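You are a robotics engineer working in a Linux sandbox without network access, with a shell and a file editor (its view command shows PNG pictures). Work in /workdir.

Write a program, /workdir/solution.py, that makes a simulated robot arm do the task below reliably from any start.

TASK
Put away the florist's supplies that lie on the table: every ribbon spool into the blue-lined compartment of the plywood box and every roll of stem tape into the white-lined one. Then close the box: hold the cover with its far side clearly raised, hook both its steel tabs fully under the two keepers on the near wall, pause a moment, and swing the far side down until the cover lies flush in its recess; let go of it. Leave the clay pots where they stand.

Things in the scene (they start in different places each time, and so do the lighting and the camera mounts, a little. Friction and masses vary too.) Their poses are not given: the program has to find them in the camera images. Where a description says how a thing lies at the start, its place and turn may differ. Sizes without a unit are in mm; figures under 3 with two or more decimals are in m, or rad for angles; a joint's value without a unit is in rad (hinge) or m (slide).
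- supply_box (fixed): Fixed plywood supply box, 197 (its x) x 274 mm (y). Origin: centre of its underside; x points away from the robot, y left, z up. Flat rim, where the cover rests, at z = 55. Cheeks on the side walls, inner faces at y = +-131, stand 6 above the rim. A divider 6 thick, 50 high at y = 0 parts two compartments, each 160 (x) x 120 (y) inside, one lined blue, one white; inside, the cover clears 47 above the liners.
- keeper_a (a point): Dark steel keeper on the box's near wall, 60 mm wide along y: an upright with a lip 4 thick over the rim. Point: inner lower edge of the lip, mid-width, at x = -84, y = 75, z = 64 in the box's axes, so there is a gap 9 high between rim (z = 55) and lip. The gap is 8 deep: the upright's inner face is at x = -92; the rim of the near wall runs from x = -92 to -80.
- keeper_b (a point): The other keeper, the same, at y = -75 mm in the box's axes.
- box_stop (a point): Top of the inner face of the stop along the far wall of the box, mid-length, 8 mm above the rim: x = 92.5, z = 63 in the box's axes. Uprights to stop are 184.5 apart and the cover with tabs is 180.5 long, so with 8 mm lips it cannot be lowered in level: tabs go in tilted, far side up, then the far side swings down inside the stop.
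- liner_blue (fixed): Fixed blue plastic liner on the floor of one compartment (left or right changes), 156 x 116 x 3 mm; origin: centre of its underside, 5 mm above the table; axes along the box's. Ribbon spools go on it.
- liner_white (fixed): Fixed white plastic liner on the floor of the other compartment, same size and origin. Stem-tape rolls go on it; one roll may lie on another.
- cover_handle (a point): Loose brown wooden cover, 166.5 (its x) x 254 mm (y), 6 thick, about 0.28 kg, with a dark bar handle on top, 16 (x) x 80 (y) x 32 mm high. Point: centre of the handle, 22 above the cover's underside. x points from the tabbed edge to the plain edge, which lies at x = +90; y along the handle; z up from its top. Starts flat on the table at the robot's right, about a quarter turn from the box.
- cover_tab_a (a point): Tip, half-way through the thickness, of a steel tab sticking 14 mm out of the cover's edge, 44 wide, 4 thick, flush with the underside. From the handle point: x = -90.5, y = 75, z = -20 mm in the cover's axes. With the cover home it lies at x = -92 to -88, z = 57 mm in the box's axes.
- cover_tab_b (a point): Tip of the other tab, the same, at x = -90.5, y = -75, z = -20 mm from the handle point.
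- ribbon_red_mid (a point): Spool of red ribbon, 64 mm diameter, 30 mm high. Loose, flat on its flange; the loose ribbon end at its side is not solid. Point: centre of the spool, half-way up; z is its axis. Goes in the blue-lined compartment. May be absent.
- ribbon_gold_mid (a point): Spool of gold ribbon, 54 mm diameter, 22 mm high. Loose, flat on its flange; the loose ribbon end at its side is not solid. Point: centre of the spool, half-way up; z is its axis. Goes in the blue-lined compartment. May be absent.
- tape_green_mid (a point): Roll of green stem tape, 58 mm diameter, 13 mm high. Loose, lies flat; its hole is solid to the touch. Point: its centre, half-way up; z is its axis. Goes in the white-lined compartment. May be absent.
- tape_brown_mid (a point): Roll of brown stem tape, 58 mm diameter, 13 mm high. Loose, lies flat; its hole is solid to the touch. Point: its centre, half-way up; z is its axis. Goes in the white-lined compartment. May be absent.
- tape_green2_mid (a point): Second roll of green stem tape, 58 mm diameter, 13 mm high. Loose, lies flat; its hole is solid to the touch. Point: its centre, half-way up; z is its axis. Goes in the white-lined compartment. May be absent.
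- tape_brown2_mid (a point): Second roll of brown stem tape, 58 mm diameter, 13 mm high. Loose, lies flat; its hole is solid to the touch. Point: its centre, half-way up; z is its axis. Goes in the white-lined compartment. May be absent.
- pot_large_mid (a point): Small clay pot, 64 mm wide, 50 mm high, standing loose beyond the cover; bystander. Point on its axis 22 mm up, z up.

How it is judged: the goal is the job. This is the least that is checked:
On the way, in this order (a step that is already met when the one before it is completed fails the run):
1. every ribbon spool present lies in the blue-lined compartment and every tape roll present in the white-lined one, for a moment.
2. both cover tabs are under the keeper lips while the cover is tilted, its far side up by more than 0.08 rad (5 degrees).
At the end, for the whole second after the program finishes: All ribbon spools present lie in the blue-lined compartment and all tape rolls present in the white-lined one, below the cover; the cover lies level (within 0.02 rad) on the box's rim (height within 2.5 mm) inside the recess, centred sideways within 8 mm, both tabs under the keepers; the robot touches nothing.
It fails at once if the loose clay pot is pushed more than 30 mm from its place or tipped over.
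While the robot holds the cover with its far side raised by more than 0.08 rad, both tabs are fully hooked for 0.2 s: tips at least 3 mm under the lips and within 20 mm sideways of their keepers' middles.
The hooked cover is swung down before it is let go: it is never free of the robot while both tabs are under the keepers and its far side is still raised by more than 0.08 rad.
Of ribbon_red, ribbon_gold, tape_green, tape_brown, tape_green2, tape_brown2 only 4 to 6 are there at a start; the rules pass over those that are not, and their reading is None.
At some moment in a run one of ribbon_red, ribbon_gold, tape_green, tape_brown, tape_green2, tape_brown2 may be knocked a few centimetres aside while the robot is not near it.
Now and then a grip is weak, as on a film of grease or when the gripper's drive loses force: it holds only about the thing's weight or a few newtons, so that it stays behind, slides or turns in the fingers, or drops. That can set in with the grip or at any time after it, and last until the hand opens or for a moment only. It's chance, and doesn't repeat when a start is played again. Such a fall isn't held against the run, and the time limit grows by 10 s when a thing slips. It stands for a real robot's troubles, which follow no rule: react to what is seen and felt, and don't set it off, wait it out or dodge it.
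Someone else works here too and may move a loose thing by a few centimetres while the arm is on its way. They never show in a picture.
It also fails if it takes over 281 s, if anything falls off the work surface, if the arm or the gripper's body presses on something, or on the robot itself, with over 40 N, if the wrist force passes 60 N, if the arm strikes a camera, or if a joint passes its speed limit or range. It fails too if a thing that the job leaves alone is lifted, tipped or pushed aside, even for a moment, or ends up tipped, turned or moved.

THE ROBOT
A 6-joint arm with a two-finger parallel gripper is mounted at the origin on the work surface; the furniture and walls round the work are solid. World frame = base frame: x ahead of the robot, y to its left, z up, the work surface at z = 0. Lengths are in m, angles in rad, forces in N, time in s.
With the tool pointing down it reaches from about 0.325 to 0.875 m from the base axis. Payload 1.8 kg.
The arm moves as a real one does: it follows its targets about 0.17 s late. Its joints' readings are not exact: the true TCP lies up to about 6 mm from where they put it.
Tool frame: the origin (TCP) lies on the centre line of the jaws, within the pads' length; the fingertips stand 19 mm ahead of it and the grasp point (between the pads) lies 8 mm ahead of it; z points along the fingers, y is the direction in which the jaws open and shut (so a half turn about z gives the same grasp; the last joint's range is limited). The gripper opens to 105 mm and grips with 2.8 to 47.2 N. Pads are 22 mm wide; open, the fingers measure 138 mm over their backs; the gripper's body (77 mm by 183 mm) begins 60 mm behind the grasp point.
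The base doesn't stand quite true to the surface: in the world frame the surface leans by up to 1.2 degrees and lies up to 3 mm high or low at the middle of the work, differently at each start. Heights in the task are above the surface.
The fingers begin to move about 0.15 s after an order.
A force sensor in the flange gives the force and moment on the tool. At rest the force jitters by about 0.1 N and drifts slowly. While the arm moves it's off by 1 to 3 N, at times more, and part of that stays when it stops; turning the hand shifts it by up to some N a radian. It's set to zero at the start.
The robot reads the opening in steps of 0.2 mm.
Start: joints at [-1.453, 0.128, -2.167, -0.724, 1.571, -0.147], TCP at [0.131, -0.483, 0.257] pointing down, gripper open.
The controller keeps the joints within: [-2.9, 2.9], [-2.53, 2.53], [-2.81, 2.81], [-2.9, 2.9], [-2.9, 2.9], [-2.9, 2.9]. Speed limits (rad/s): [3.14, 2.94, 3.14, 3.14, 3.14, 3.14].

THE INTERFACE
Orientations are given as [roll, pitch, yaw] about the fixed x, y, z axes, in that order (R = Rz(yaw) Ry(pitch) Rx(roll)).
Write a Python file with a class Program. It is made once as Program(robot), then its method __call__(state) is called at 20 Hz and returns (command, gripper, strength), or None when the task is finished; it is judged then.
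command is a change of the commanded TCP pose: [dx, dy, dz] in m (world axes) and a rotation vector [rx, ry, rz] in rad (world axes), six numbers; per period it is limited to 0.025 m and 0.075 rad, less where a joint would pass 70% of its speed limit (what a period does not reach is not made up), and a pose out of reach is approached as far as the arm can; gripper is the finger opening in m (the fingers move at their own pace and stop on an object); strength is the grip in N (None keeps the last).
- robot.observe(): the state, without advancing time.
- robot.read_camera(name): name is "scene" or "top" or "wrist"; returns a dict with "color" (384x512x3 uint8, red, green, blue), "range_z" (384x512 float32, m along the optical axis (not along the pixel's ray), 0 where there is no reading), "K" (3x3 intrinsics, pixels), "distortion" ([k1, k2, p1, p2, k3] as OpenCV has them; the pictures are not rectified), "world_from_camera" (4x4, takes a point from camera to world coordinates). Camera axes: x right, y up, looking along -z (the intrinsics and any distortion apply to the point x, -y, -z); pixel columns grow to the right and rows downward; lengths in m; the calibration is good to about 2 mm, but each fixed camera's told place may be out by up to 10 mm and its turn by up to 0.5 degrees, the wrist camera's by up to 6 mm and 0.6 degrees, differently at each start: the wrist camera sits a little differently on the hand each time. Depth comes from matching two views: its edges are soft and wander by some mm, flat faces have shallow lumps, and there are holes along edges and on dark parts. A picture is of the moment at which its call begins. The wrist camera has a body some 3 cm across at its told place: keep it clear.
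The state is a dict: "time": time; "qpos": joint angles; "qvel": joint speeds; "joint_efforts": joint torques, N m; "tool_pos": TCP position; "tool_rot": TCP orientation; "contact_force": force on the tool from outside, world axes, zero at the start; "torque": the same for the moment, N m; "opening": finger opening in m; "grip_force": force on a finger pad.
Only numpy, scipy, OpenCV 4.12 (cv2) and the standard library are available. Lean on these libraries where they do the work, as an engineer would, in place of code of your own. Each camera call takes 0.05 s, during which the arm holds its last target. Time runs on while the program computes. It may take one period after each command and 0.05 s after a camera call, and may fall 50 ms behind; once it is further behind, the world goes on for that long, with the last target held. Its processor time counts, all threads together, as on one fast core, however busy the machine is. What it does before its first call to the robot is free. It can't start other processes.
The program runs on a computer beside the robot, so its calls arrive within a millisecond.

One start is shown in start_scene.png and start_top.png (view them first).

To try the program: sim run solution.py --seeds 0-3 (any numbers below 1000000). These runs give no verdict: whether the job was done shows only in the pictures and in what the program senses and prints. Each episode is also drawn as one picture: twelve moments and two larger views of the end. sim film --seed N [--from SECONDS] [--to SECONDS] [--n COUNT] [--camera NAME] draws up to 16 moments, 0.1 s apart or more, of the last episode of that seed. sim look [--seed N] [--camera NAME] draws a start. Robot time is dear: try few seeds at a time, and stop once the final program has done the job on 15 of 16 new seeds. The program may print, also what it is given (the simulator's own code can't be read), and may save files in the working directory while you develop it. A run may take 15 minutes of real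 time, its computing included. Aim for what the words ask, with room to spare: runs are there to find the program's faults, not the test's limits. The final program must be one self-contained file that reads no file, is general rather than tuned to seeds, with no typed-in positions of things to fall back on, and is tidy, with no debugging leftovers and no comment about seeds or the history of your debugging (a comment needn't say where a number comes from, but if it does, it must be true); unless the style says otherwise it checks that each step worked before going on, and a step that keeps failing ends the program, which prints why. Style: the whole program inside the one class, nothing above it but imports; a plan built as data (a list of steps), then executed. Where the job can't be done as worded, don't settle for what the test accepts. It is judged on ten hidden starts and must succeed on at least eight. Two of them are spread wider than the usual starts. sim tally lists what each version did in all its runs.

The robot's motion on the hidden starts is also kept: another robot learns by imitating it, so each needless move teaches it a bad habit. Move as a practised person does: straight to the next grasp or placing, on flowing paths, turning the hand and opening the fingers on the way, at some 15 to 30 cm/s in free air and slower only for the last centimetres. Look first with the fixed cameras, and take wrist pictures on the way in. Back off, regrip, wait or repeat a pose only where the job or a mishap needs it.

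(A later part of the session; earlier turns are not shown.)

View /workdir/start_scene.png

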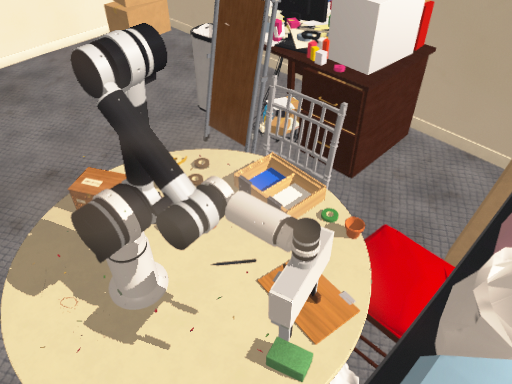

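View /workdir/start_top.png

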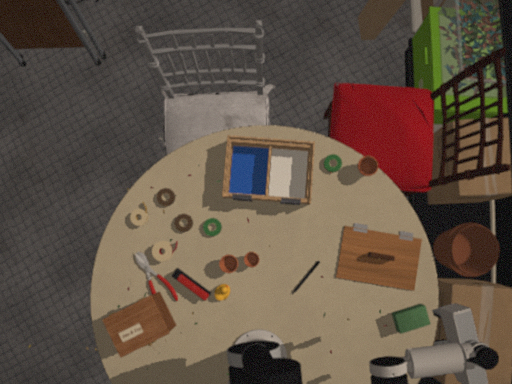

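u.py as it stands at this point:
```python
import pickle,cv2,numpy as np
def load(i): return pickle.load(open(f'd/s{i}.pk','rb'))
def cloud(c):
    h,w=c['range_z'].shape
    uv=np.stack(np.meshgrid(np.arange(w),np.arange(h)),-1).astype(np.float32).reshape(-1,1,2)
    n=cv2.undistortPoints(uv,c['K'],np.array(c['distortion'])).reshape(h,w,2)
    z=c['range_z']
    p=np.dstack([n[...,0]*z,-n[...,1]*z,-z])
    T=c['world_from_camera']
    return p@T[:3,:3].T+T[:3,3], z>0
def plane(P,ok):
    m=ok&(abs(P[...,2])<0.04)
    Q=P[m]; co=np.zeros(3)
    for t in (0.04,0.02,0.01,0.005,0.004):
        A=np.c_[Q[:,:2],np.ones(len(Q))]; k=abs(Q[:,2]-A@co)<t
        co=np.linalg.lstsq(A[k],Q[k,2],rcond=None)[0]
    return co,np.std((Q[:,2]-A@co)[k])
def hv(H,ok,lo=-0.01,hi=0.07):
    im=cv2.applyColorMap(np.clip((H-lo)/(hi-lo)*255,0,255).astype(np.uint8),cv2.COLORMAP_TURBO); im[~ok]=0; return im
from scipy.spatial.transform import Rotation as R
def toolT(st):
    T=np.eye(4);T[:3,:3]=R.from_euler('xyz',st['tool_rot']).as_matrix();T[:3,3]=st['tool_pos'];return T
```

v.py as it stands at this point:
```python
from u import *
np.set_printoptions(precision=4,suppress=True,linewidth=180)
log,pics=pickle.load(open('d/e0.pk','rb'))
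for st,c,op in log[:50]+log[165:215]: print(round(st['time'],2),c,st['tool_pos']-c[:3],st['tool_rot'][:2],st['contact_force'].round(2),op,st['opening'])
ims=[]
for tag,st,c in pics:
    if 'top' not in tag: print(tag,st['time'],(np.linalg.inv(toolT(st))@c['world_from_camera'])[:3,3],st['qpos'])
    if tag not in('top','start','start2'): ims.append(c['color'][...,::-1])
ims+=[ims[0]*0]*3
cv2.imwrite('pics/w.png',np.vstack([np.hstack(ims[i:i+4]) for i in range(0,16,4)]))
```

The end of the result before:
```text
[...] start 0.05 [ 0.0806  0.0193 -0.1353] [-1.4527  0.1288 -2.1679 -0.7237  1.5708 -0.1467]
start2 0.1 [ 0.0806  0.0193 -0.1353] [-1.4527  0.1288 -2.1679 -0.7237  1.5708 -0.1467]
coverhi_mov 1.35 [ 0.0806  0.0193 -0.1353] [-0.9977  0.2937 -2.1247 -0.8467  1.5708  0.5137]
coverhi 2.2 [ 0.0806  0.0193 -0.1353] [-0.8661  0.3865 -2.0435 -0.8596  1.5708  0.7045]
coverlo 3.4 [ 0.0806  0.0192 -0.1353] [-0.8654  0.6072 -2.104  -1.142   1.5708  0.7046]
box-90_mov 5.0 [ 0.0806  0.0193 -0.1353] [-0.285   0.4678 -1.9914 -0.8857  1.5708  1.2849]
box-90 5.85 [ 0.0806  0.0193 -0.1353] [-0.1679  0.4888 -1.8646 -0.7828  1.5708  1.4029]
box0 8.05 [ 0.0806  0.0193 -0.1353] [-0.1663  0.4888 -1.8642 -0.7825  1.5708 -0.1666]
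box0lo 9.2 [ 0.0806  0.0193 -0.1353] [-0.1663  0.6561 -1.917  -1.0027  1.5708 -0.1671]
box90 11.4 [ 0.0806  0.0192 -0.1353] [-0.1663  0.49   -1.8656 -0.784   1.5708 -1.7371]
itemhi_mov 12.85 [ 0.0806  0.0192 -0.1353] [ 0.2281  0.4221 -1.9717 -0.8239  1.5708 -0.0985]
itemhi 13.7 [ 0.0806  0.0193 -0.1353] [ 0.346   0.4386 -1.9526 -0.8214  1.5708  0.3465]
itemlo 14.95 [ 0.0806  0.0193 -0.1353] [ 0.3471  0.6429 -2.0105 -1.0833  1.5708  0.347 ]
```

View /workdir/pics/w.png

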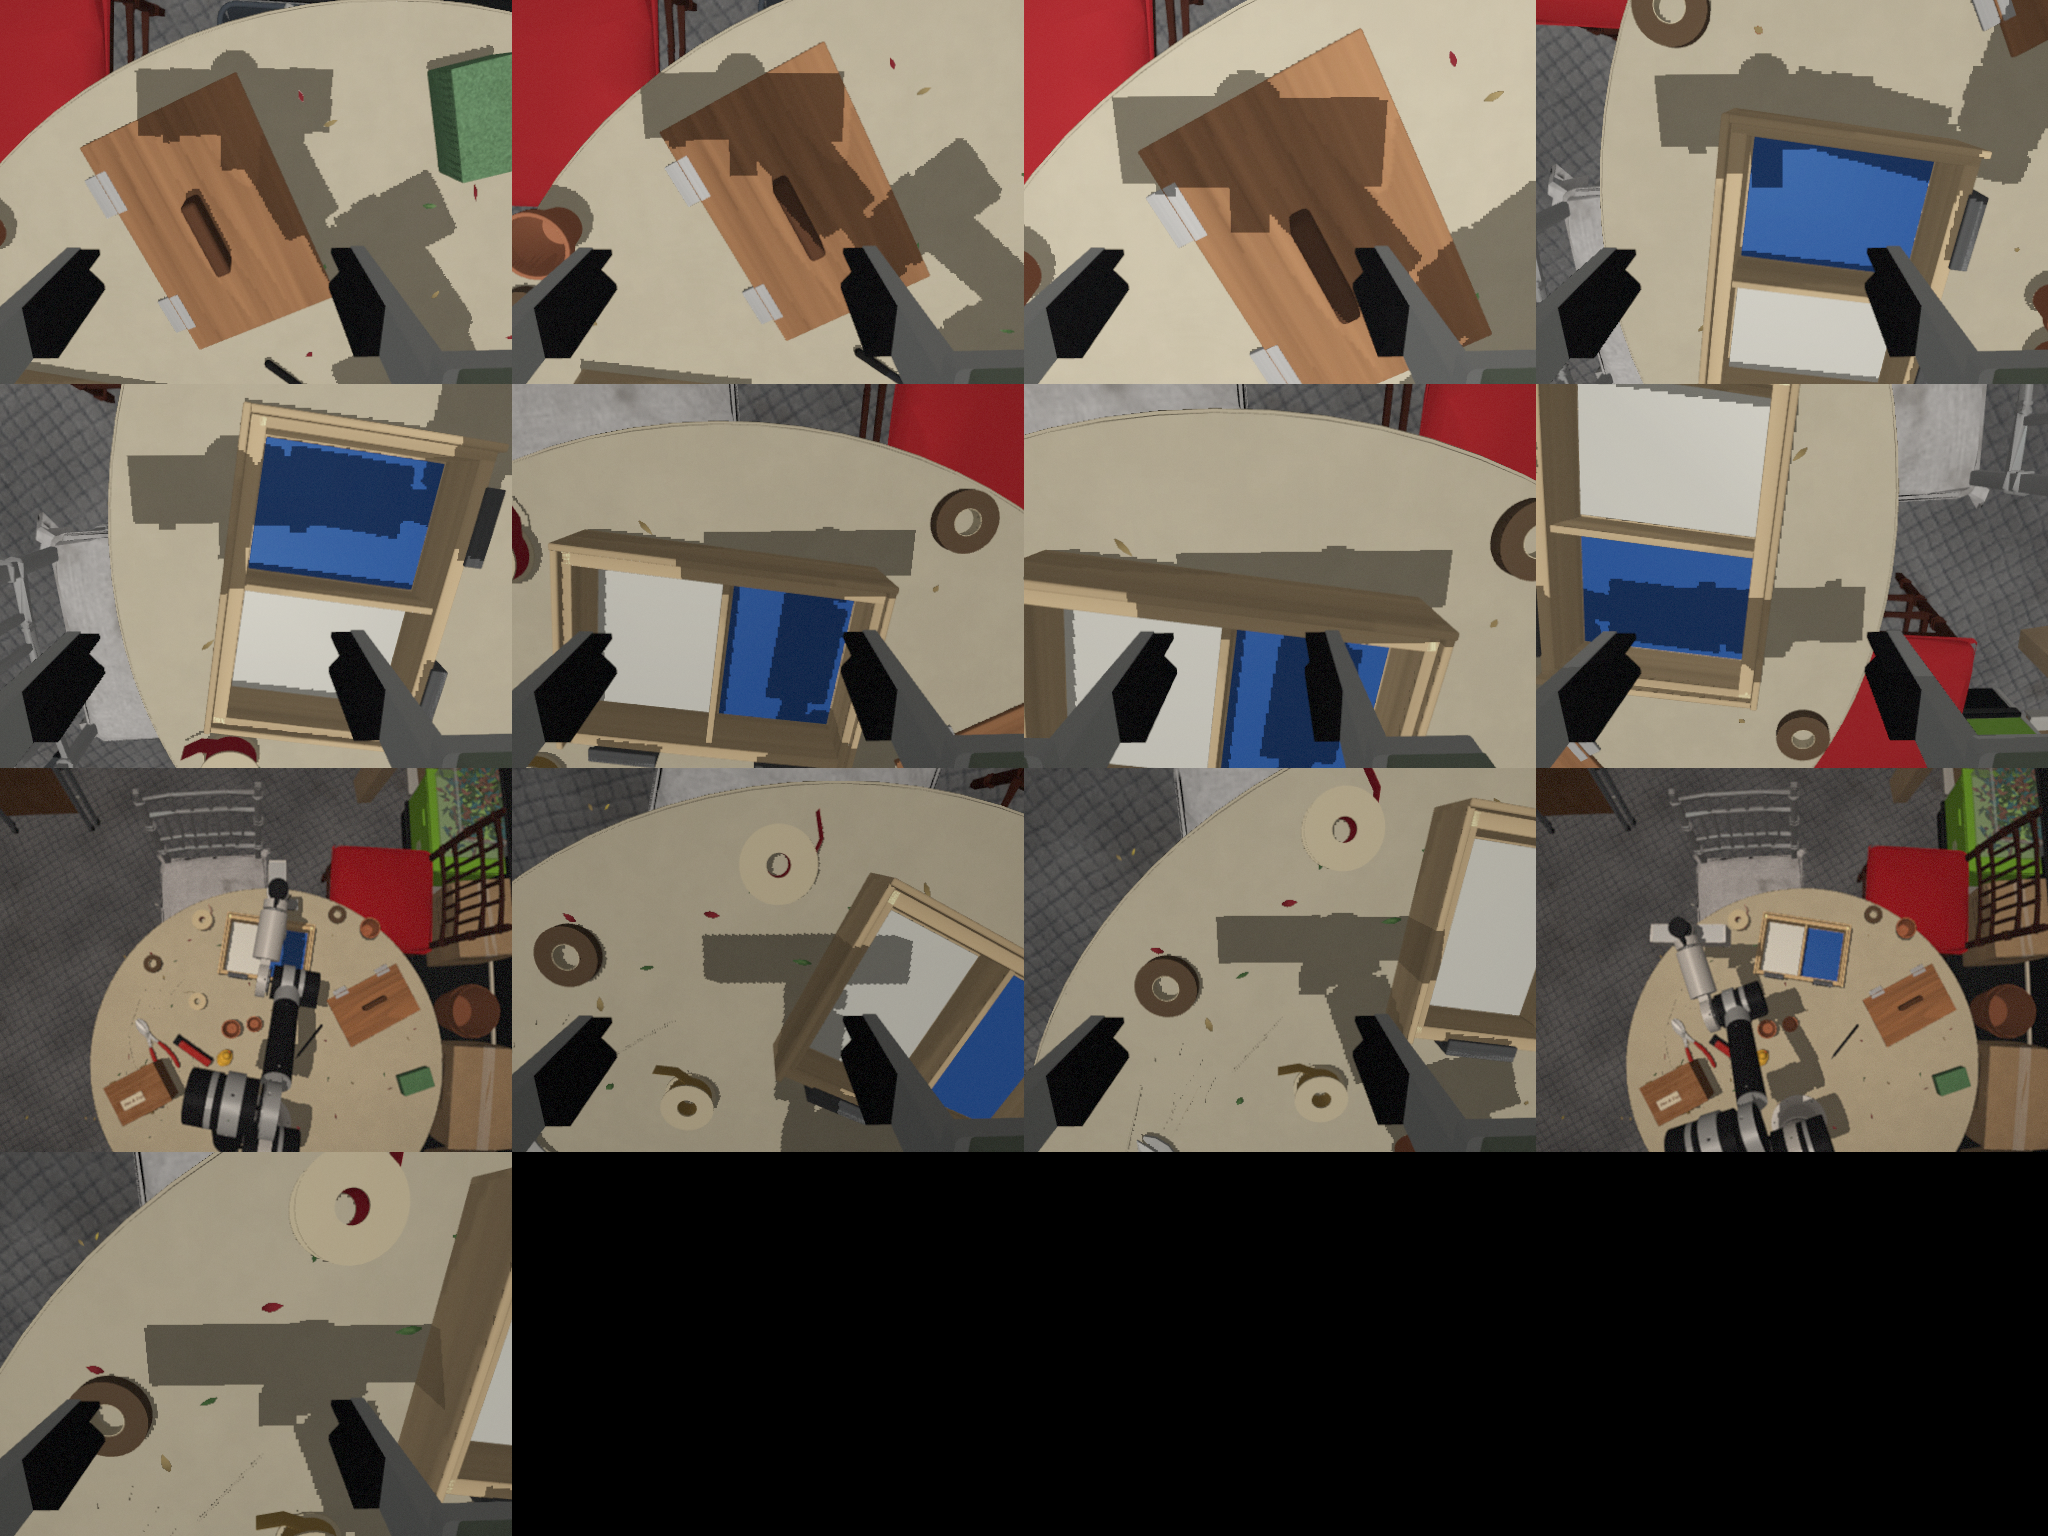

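```bash
cd /workdir; cat >> u.py <<'E'
np.set_printoptions(precision=2,suppress=True,linewidth=180)
def faces(blocks):
    out=[]
    for b in blocks:
        b=np.array(b,float).reshape(3,2)/1000
        for ax in range(3):
            for sd in (0,1):
                f=b.copy(); f[ax]=b[ax,sd]; out.append((ax,2*sd-1,f[:,0],f[:,1]))
    return out
def fit(P,eye,F,T,gates,ret=False,inset=0.0015):
    # T: model->frame of P
    ax=np.array([f[0] for f in F]);sg=np.array([f[1] for f in F]);lo=np.array([f[2] for f in F]);hi=np.array([f[3] for f in F])
    N=np.eye(3)[ax]*sg[:,None]
    for g in gates:
        Q=(P-T[:3,3])@T[:3,:3]; e=(eye-T[:3,3])@T[:3,:3]
        vis=((e-lo)*N).sum(1)>0.005
        D=np.linalg.norm(Q[:,None]-np.clip(Q[:,None],lo,hi),axis=2); D[:,~vis]=9
        j=D.argmin(1); d=D[np.arange(len(Q)),j]
        ins=(((Q>lo[j]+inset)&(Q<hi[j]-inset))|(N[j]!=0)).all(1)
        k=(d<g)&ins; n=N[j[k]]; r=((Q[k]-lo[j[k]])*n).sum(1)
        w=(1-(r/g)**2)
        A=np.c_[n,np.cross(Q[k],n)]*w[:,None]
        x=np.linalg.solve(A.T@A+np.diag([1,1,1,.01,.01,.01])*.1,A.T@(r*w))
        S=np.eye(4);S[:3,:3]=R.from_rotvec(x[3:]).as_matrix();S[:3,3]=x[:3];T=T@S
    if ret: return T,j[k],r
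    return T
def six(T): return np.r_[T[:3,3]*1000,np.degrees(R.from_matrix(T[:3,:3]).as_rotvec())]
def fing(o,xs=9.5,zl=-30,t=9):
    h=o*500;F=[]
    def f(ax,sg,*b):
        b=np.array(b,float).reshape(3,2)/1000;b.sort(1);F.append((ax,sg,b[:,0],b[:,1]))
    for s in(-1,1):
        f(0,1,xs,xs,s*h,s*(h+t),zl,5); f(0,1,xs,xs,s*(h+t),s*(h+t+4),-52,5)
        f(2,-1,-xs,xs,s*h,s*(h+t),zl,zl)
        f(1,-s,-xs,xs,s*(h+t),s*(h+t),-60,zl)
        f(1,-s,-xs,xs,s*h,s*h,zl,5)
    return F
E
cat > v.py <<'E'
from u import *
al=[];Ts=[];res=[]
for i in range(12):
    d=load(i);c=dict(d['wrist']);X=np.linalg.inv(toolT(d['st']))@c['world_from_camera']
    c['world_from_camera']=X;P,ok=cloud(c);Q=P[ok&(P[...,2]<0.03)]
    F=fing(d['st']['opening'])
    T,j,r=fit(Q[::3],X[:3,3],F,np.eye(4),[.008,.006,.004,.003,.002,.0015,.0015,.001,.001],True)
    print(i,six(T),np.array([np.mean(r[j==k])*1000 if (j==k).any() else 0 for k in range(10)]),np.bincount(j)); Ts.append(six(T))
    al.append((Q-T[:3,3])@T[:3,:3])
print(np.mean(Ts,0),np.std(Ts,0))
Q=np.vstack(al)*1000
def h(a,b,m):
    H=np.histogram2d(Q[m,b],Q[m,a],[np.arange(-90,40,.2),np.arange(-110,110,.2) if a==1 else np.arange(-25,45,.2)])[0]; return np.clip(np.log1p(H)*60,0,255).astype(np.uint8)
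cv2.imwrite('pics/h.png',np.hstack([h(1,2,Q[:,0]<99),h(0,2,Q[:,1]<0),h(0,2,Q[:,1]>0)]))
E
python3 v.py
```

View /workdir/pics/h.png

```text
0 [-2.56  2.16  0.46  0.35 -1.04 -0.16] [-0.08  0.47  0.08  0.38 -0.2  -0.07  0.34 -0.04  0.24 -0.32] [191  42 142 349 129 217  69 141 481  96]
1 [-1.83 -3.87  1.46  0.04 -0.73 -0.28] [-0.07  0.51  0.02  0.31 -0.19 -0.06  0.2  -0.06  0.07 -0.52] [189  25 171 125 127 227  84 123 451  49]
2 [-3.88  1.17  3.49 -0.26 -0.86  0.03] [-0.11  0.44  0.02  0.21 -0.34 -0.1   0.23  0.    0.13 -0.38] [165  41 137 394  82 202  75 129 455  71]
3 [ 1.7   0.2  -0.7   0.12 -0.32 -0.16] [-0.05  0.53  0.09  0.72 -0.07 -0.19  0.24 -0.09  0.18 -0.45] [200  30 145  79 144 156  85 147 499  86]
4 [ 1.43  0.64  7.39  0.   -0.92 -0.2 ] [-0.08  0.12 -0.04  0.15 -0.28 -0.17  0.51 -0.01  0.14 -0.43] [138  42 129 404  86 166  61 140 342  62]
5 [ 4.76  1.78  5.33 -0.18 -0.68  0.33] [-0.07  0.24  0.03  0.22 -0.27 -0.14  0.42 -0.04  0.21 -0.48] [164  50 152 390 104 164  70 135 389  65]
6 [ 0.48  2.16 -1.71  0.09 -0.69 -0.22] [-0.09  0.37  0.04  0.32 -0.24 -0.13  0.31  0.04  0.1  -0.3 ] [164  47 164 269 135 168  82 139 539  93]
7 [ 0.08 -1.41  1.1  -0.15 -1.53 -0.48] [-0.06  0.59  0.01  0.39 -0.21 -0.13  0.29 -0.05  0.11 -0.39] [202  27 154 197 151 183  79 136 452  52]
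8 [-0.52 -1.87  0.86 -0.45 -1.    0.27] [-0.1   0.27  0.04  0.44 -0.08 -0.1   0.26 -0.09  0.12 -0.37] [150  44 180 149 108 190  76 107 461  68]
9 [ 0.51  2.78  1.46 -0.14 -0.25  0.1 ] [-0.07  0.3  -0.02  0.04 -0.36 -0.1   0.31  0.01  0.02 -0.57] [141  48 140 426  84 214  78 157 483  64]
10 [-2.39 -2.22  3.05 -1.59 -0.19 -0.24] [-0.07  0.46  0.02  0.35 -0.35 -0.12  0.28  0.    0.2  -0.16] [175  37 113 241  47 189  78   0 343  91]
11 [-4.28  2.17  4.66 -0.48 -0.97  0.  ] [-0.04  0.24  0.04  0.23 -0.27 -0.1   0.33 -0.02  0.21 -0.46] [200  47 120 459  70 183  62 148 436  61]
[-0.54  0.31  2.24 -0.22 -0.76 -0.08] [2.48 2.06 2.52 0.47 0.36 0.23]
```

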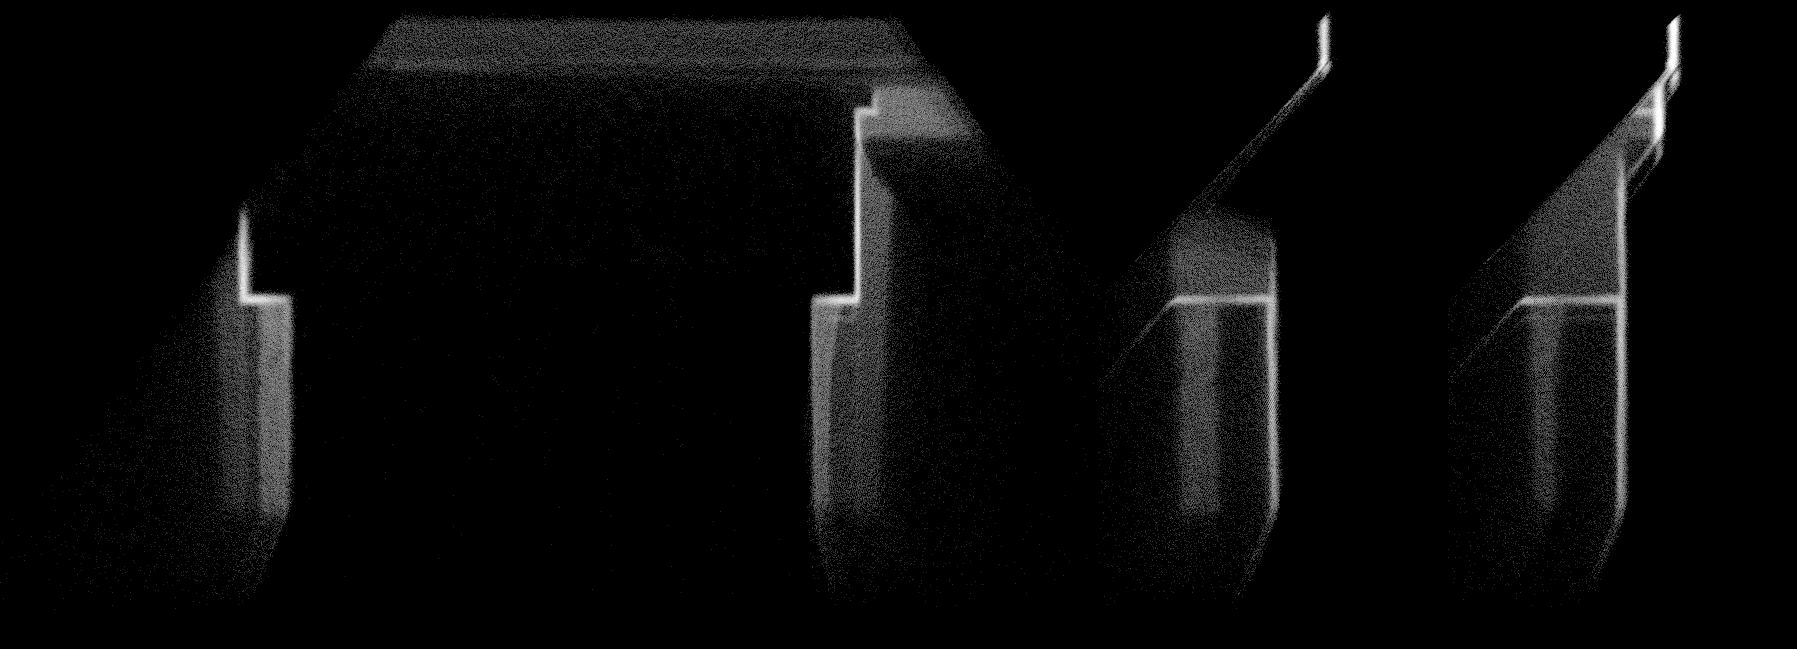

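```bash
cd /workdir; cat >> u.py <<'E'
BOX=faces([(-92,-80,-137,137,0,55),(80,98.5,-137,137,0,55),(92.5,98.5,-137,137,55,63),(-80,80,-3,3,0,50)]+
 [b for s in(1,-1) for b in [(-92,98.5,*sorted((123*s,137*s)),0,55),(-92,92.5,*sorted((131*s,137*s)),55,61),(-78,78,*sorted((5*s,121*s)),5,8),(-96,-84,*sorted((45*s,105*s)),64,68)]]+[(-300,300,-300,300,-1,0)])
def boxtop(c):
    P,ok=cloud(c);co,s=plane(P,ok);H=P[...,2]-P[...,0]*co[0]-P[...,1]*co[1]-co[2]
    m=(ok&(H>.035)&(H<.08)&(P[...,0]>.4)&(abs(P[...,1])<.25)).astype(np.uint8)
    m=cv2.morphologyEx(m,cv2.MORPH_CLOSE,np.ones((3,3)));n,l,st,_=cv2.connectedComponentsWithStats(m);k=1+st[1:,4].argmax()
    (x,y),(w,h),a=cv2.minAreaRect(P[(l==k)&ok&(H>.035)][:,:2].astype(np.float32));a=(a+45)%90-45
    T=np.eye(4);T[:3,:3]=R.from_euler('z',a,degrees=True).as_matrix();T[:3,3]=x,y,co@[x,y,1];return T
E
cat > v.py <<'E'
from u import *
from scipy.optimize import least_squares
def mk(x):
    S=np.eye(4);S[:3,:3]=R.from_rotvec(np.radians(x[3:6])).as_matrix();S[:3,3]=x[:3]/1000;return S
al=[]
for e in range(3):
    log,pics=pickle.load(open(f'd/e{e}.pk','rb'));B0=boxtop(pics[0][2]);print('top',six(B0));obs=[];fs=[]
    for tag,st,c in pics:
        if 'top' in tag: continue
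        c2=dict(c);X=np.linalg.inv(toolT(st))@c['world_from_camera'];c2['world_from_camera']=X;P,ok=cloud(c2);Q=P[ok&(P[...,2]<0.03)]
        T=fit(Q[::3],X[:3,3],fing(st['opening']),np.eye(4),[.008,.006,.004,.003,.002,.0015,.0015,.001,.001]);fs.append(six(np.linalg.inv(T)))
        if 'box' not in tag: continue
        P,ok=cloud(c);Q=P[ok];q=(Q-B0[:3,3])@B0[:3,:3];Q=Q[(abs(q[:,0])<.13)&(abs(q[:,1])<.17)&(q[:,2]<.085)&(q[:,2]>-.02)]
        T,j,r=fit(Q[::15],c['world_from_camera'][:3,3],BOX,B0,[.015,.015,.01,.01,.006,.006,.004,.003,.003,.002,.002],True)
        print(tag,six(T),len(r),len(Q[::15]),np.std(r)*1000);obs.append((toolT(st),np.linalg.inv(toolT(st))@T));al.append((Q-T[:3,3])@T[:3,:3])
    print('fing',np.mean(fs,0),np.std(fs,0))
    def f(x):
        return np.r_[np.concatenate([six(np.linalg.inv(B0@mk(x[6:]))@A@mk(x)@b)*[1,1,1,3,3,3] for A,b in obs]),x[2]-np.mean(fs,0)[2]]
    s=least_squares(f,np.zeros(12));print('handeye',s.x[:6],'box',six(B0@mk(s.x[6:])));print(s.fun[:-1].reshape(-1,6)/[1,1,1,3,3,3])
Q=np.vstack(al)*1000
def h(a,m):
    H=np.histogram2d(-Q[m,2],Q[m,a],[np.arange(-75,10,.2),np.arange(-150,150,.2)])[0]; return np.clip(np.log1p(H)*60,0,255).astype(np.uint8)
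cv2.imwrite('pics/h.png',np.vstack([h(0,abs(abs(Q[:,1])-75)<25),h(0,abs(abs(Q[:,1])-25)<12),h(1,abs(Q[:,0])<60)]))
E
python3 v.py
```

View /workdir/pics/h.png

```text
top [540.61  -6.83   3.04   0.     0.   -10.29]
box-90_mov [528.86  -0.91   2.6    1.    -0.07  -7.93] 4924 5486 0.7175400546951963
box-90 [529.39  -1.31   1.88   0.98  -0.07  -7.98] 5362 6126 0.7542676310770194
box0 [525.98  -5.81   3.03   1.2    0.59  -7.96] 4770 5388 0.7382430163955843
box0lo [525.76  -6.58   2.93   1.23   0.63  -7.91] 5393 6006 0.6523862498254838
box90 [530.81  -8.8    3.23   0.53   0.85  -7.92] 5089 5671 0.7562185870216042
fing [ 2.46 -2.2  -0.4  -0.39  0.77  0.15] [0.06 0.05 0.05 0.11 0.23 0.06]
handeye [ 3.39 -2.35 -0.4  -0.47  0.18  0.2 ] box [530.02  -4.75   2.98   0.76   0.39  -8.15]
[[ 0.04  0.1   0.16  0.03 -0.01  0.01]
 [ 0.22 -0.2  -0.02  0.01 -0.01 -0.04]
 [ 0.04 -0.   -0.02 -0.02 -0.02 -0.02]
 [-0.4  -0.17 -0.12  0.    0.03  0.03]
 [ 0.1   0.27 -0.   -0.02 -0.    0.02]]
top [538.97 -28.35  -3.21   0.     0.     8.06]
box-90_mov [543.77 -35.97  -2.29   0.4    1.1    8.24] 4882 5619 0.716640305851425
box-90 [543.97 -36.33  -2.76   0.39   1.07   8.13] 4898 5650 0.7299984649827331
box0 [536.68 -35.68  -2.3    0.29   1.42   8.23] 4394 5146 0.7444154364063372
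box0lo [536.53 -35.96  -2.31   0.32   1.48   8.12] 5411 6184 0.6414252526618357
box90 [535.96 -42.96  -2.39  -0.03   1.38   8.16] 5136 5777 0.7483731605889437
fing [ 1.7   3.82 -1.5  -0.05  0.59  0.29] [0.06 0.07 0.04 0.11 0.15 0.1 ]
handeye [ 2.67  3.55 -1.5  -0.12  0.22  0.2 ] box [539.93 -39.36  -1.07   0.18   1.23   7.97]
[[ 0.11  0.14  0.15  0.02 -0.    0.06]
 [ 0.01 -0.14 -0.01  0.   -0.03 -0.05]
 [ 0.16 -0.04 -0.03 -0.03 -0.01  0.06]
 [-0.29 -0.08 -0.06  0.01  0.04 -0.06]
 [ 0.    0.13 -0.06 -0.    0.   -0.01]]
top [520.23  -1.59   5.42   0.     0.    -7.11]
box-90_mov [503.8    2.38   2.57   1.74   3.13  -6.9 ] 2876 5207 1.0580274068163815
box-90 [504.01   2.01   1.92   1.32   3.06  -7.07] 3331 6019 1.009484261545339
box0 [519.49  -6.85   0.82   0.77   2.91  -6.98] 2351 4873 1.003017458591396
box0lo [520.08  -7.09   1.22   0.81   3.11  -7.2 ] 2984 5057 0.9167743105708529
box90 [508.15  -7.72   1.29   1.2    2.68  -7.06] 3258 5127 1.0057185211721003
fing [ 3.74 -1.18 -3.55  0.31  0.67 -0.04] [0.1  0.06 0.06 0.07 0.21 0.08]
handeye [-1.48 -2.04 -3.55  0.23  0.39  6.45] box [516.57   8.72   4.68   1.36   2.71 -13.49]
[[ 0.72  2.04  0.45  0.15  0.09  0.13]
 [-6.64  4.77 -0.35 -0.24 -0.02 -0.04]
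 [ 6.32 -0.18 -0.54 -0.14 -0.23  0.07]
 [ 6.44 -0.74 -0.12 -0.11 -0.03 -0.15]
 [-6.84 -5.89  0.57  0.34  0.2  -0.01]]
```

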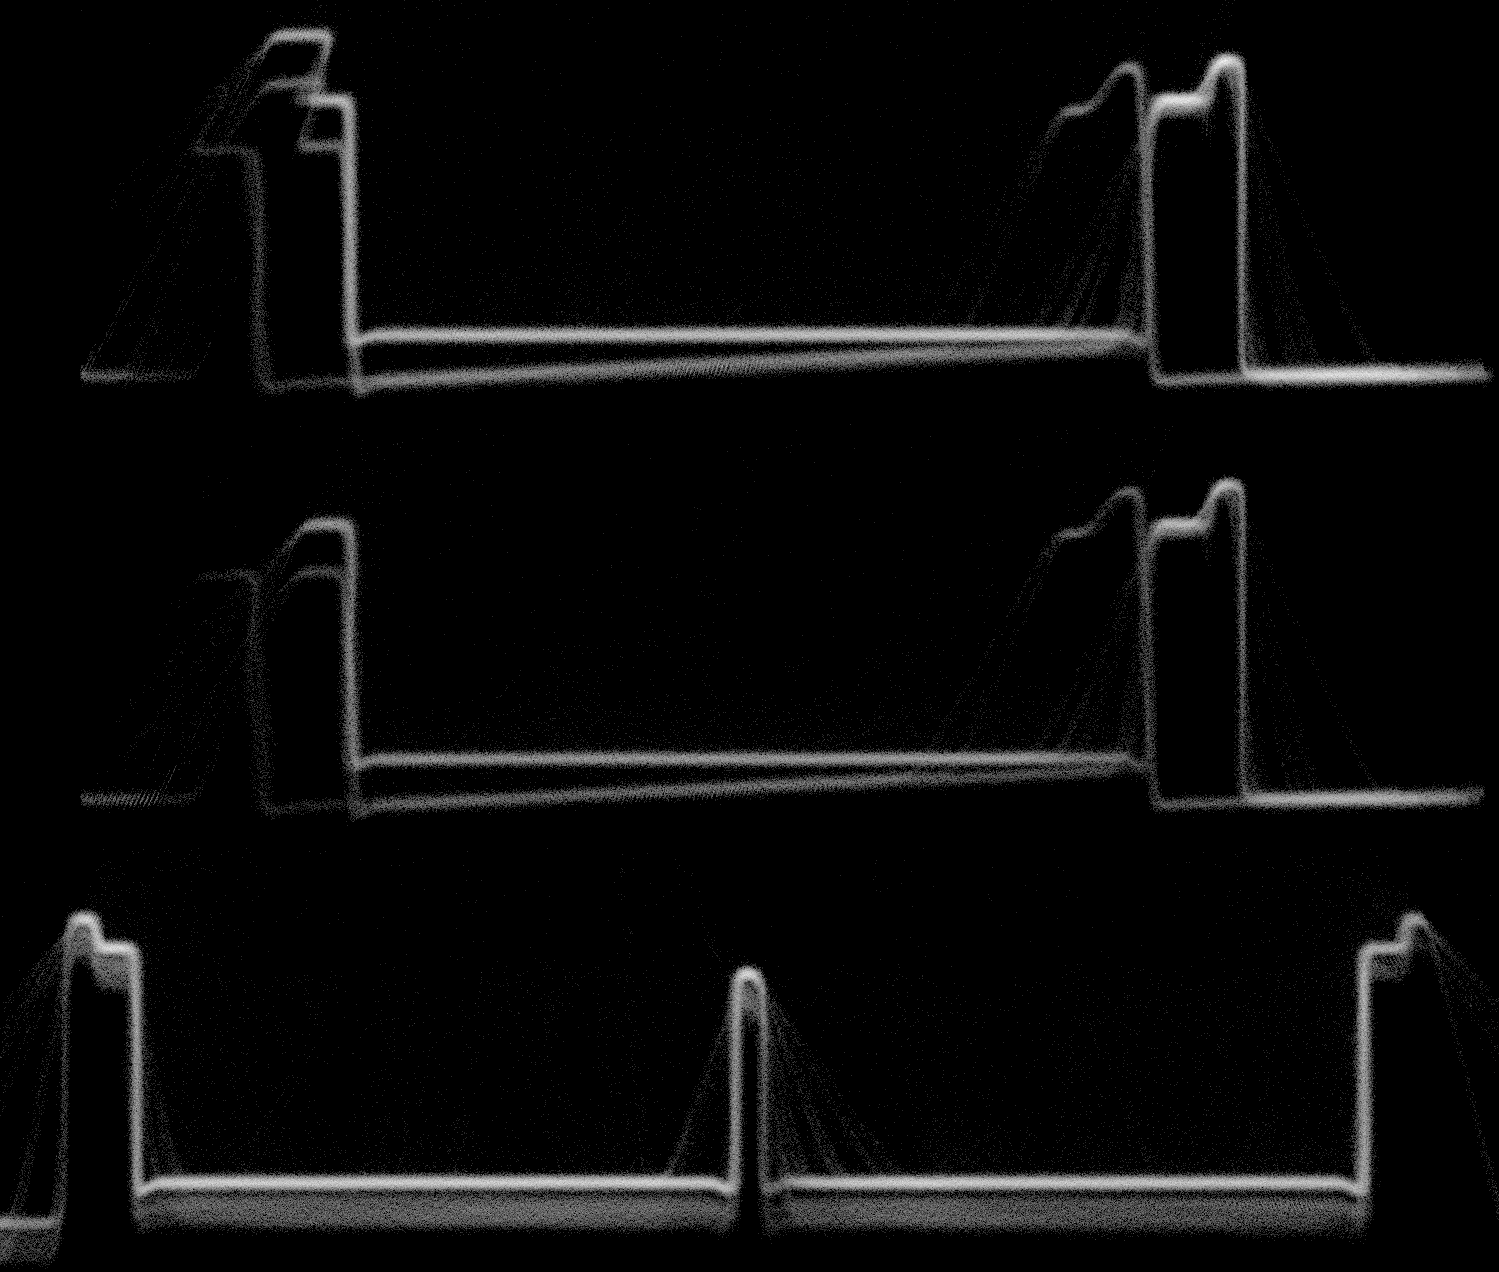

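```bash
cd /workdir; cat > v.py <<'E'
from u import *
rows=[]
for e in range(3):
    log,pics=pickle.load(open(f'd/e{e}.pk','rb'));r=[]
    for tag,st,c in pics:
        if tag in('coverlo','itemhi'):
            P,ok=cloud(c);co,s=plane(P,ok);H=P[...,2]-P[...,0]*co[0]-P[...,1]*co[1]-co[2]
            r+=[c['color'][...,::-1],hv(H,ok,-.008,.04)]
            if tag=='coverlo':
                f=c['color'].astype(float);q=(f[...,0]-f[...,1])/(f[...,0]+f[...,1]+1);Q=q
    rows.append(np.hstack(r))
    if e==0: q0=[]
    q0.append(np.hstack([hv(Q,Q>-9,-.1,.4)]))
q0.append(q0[0]*0)
rows.append(np.hstack(q0))
r=[]
for i in (0,4,6,10):
    f=load(i)['top']['color'].astype(float);q=(f[...,0]-f[...,1])/(f[...,0]+f[...,1]+1);r.append(hv(q,q>-9,-.1,.4))
rows.append(np.hstack(r))
cv2.imwrite('pics/w.png',np.vstack(rows))
E
python3 v.py
```

View /workdir/pics/w.png

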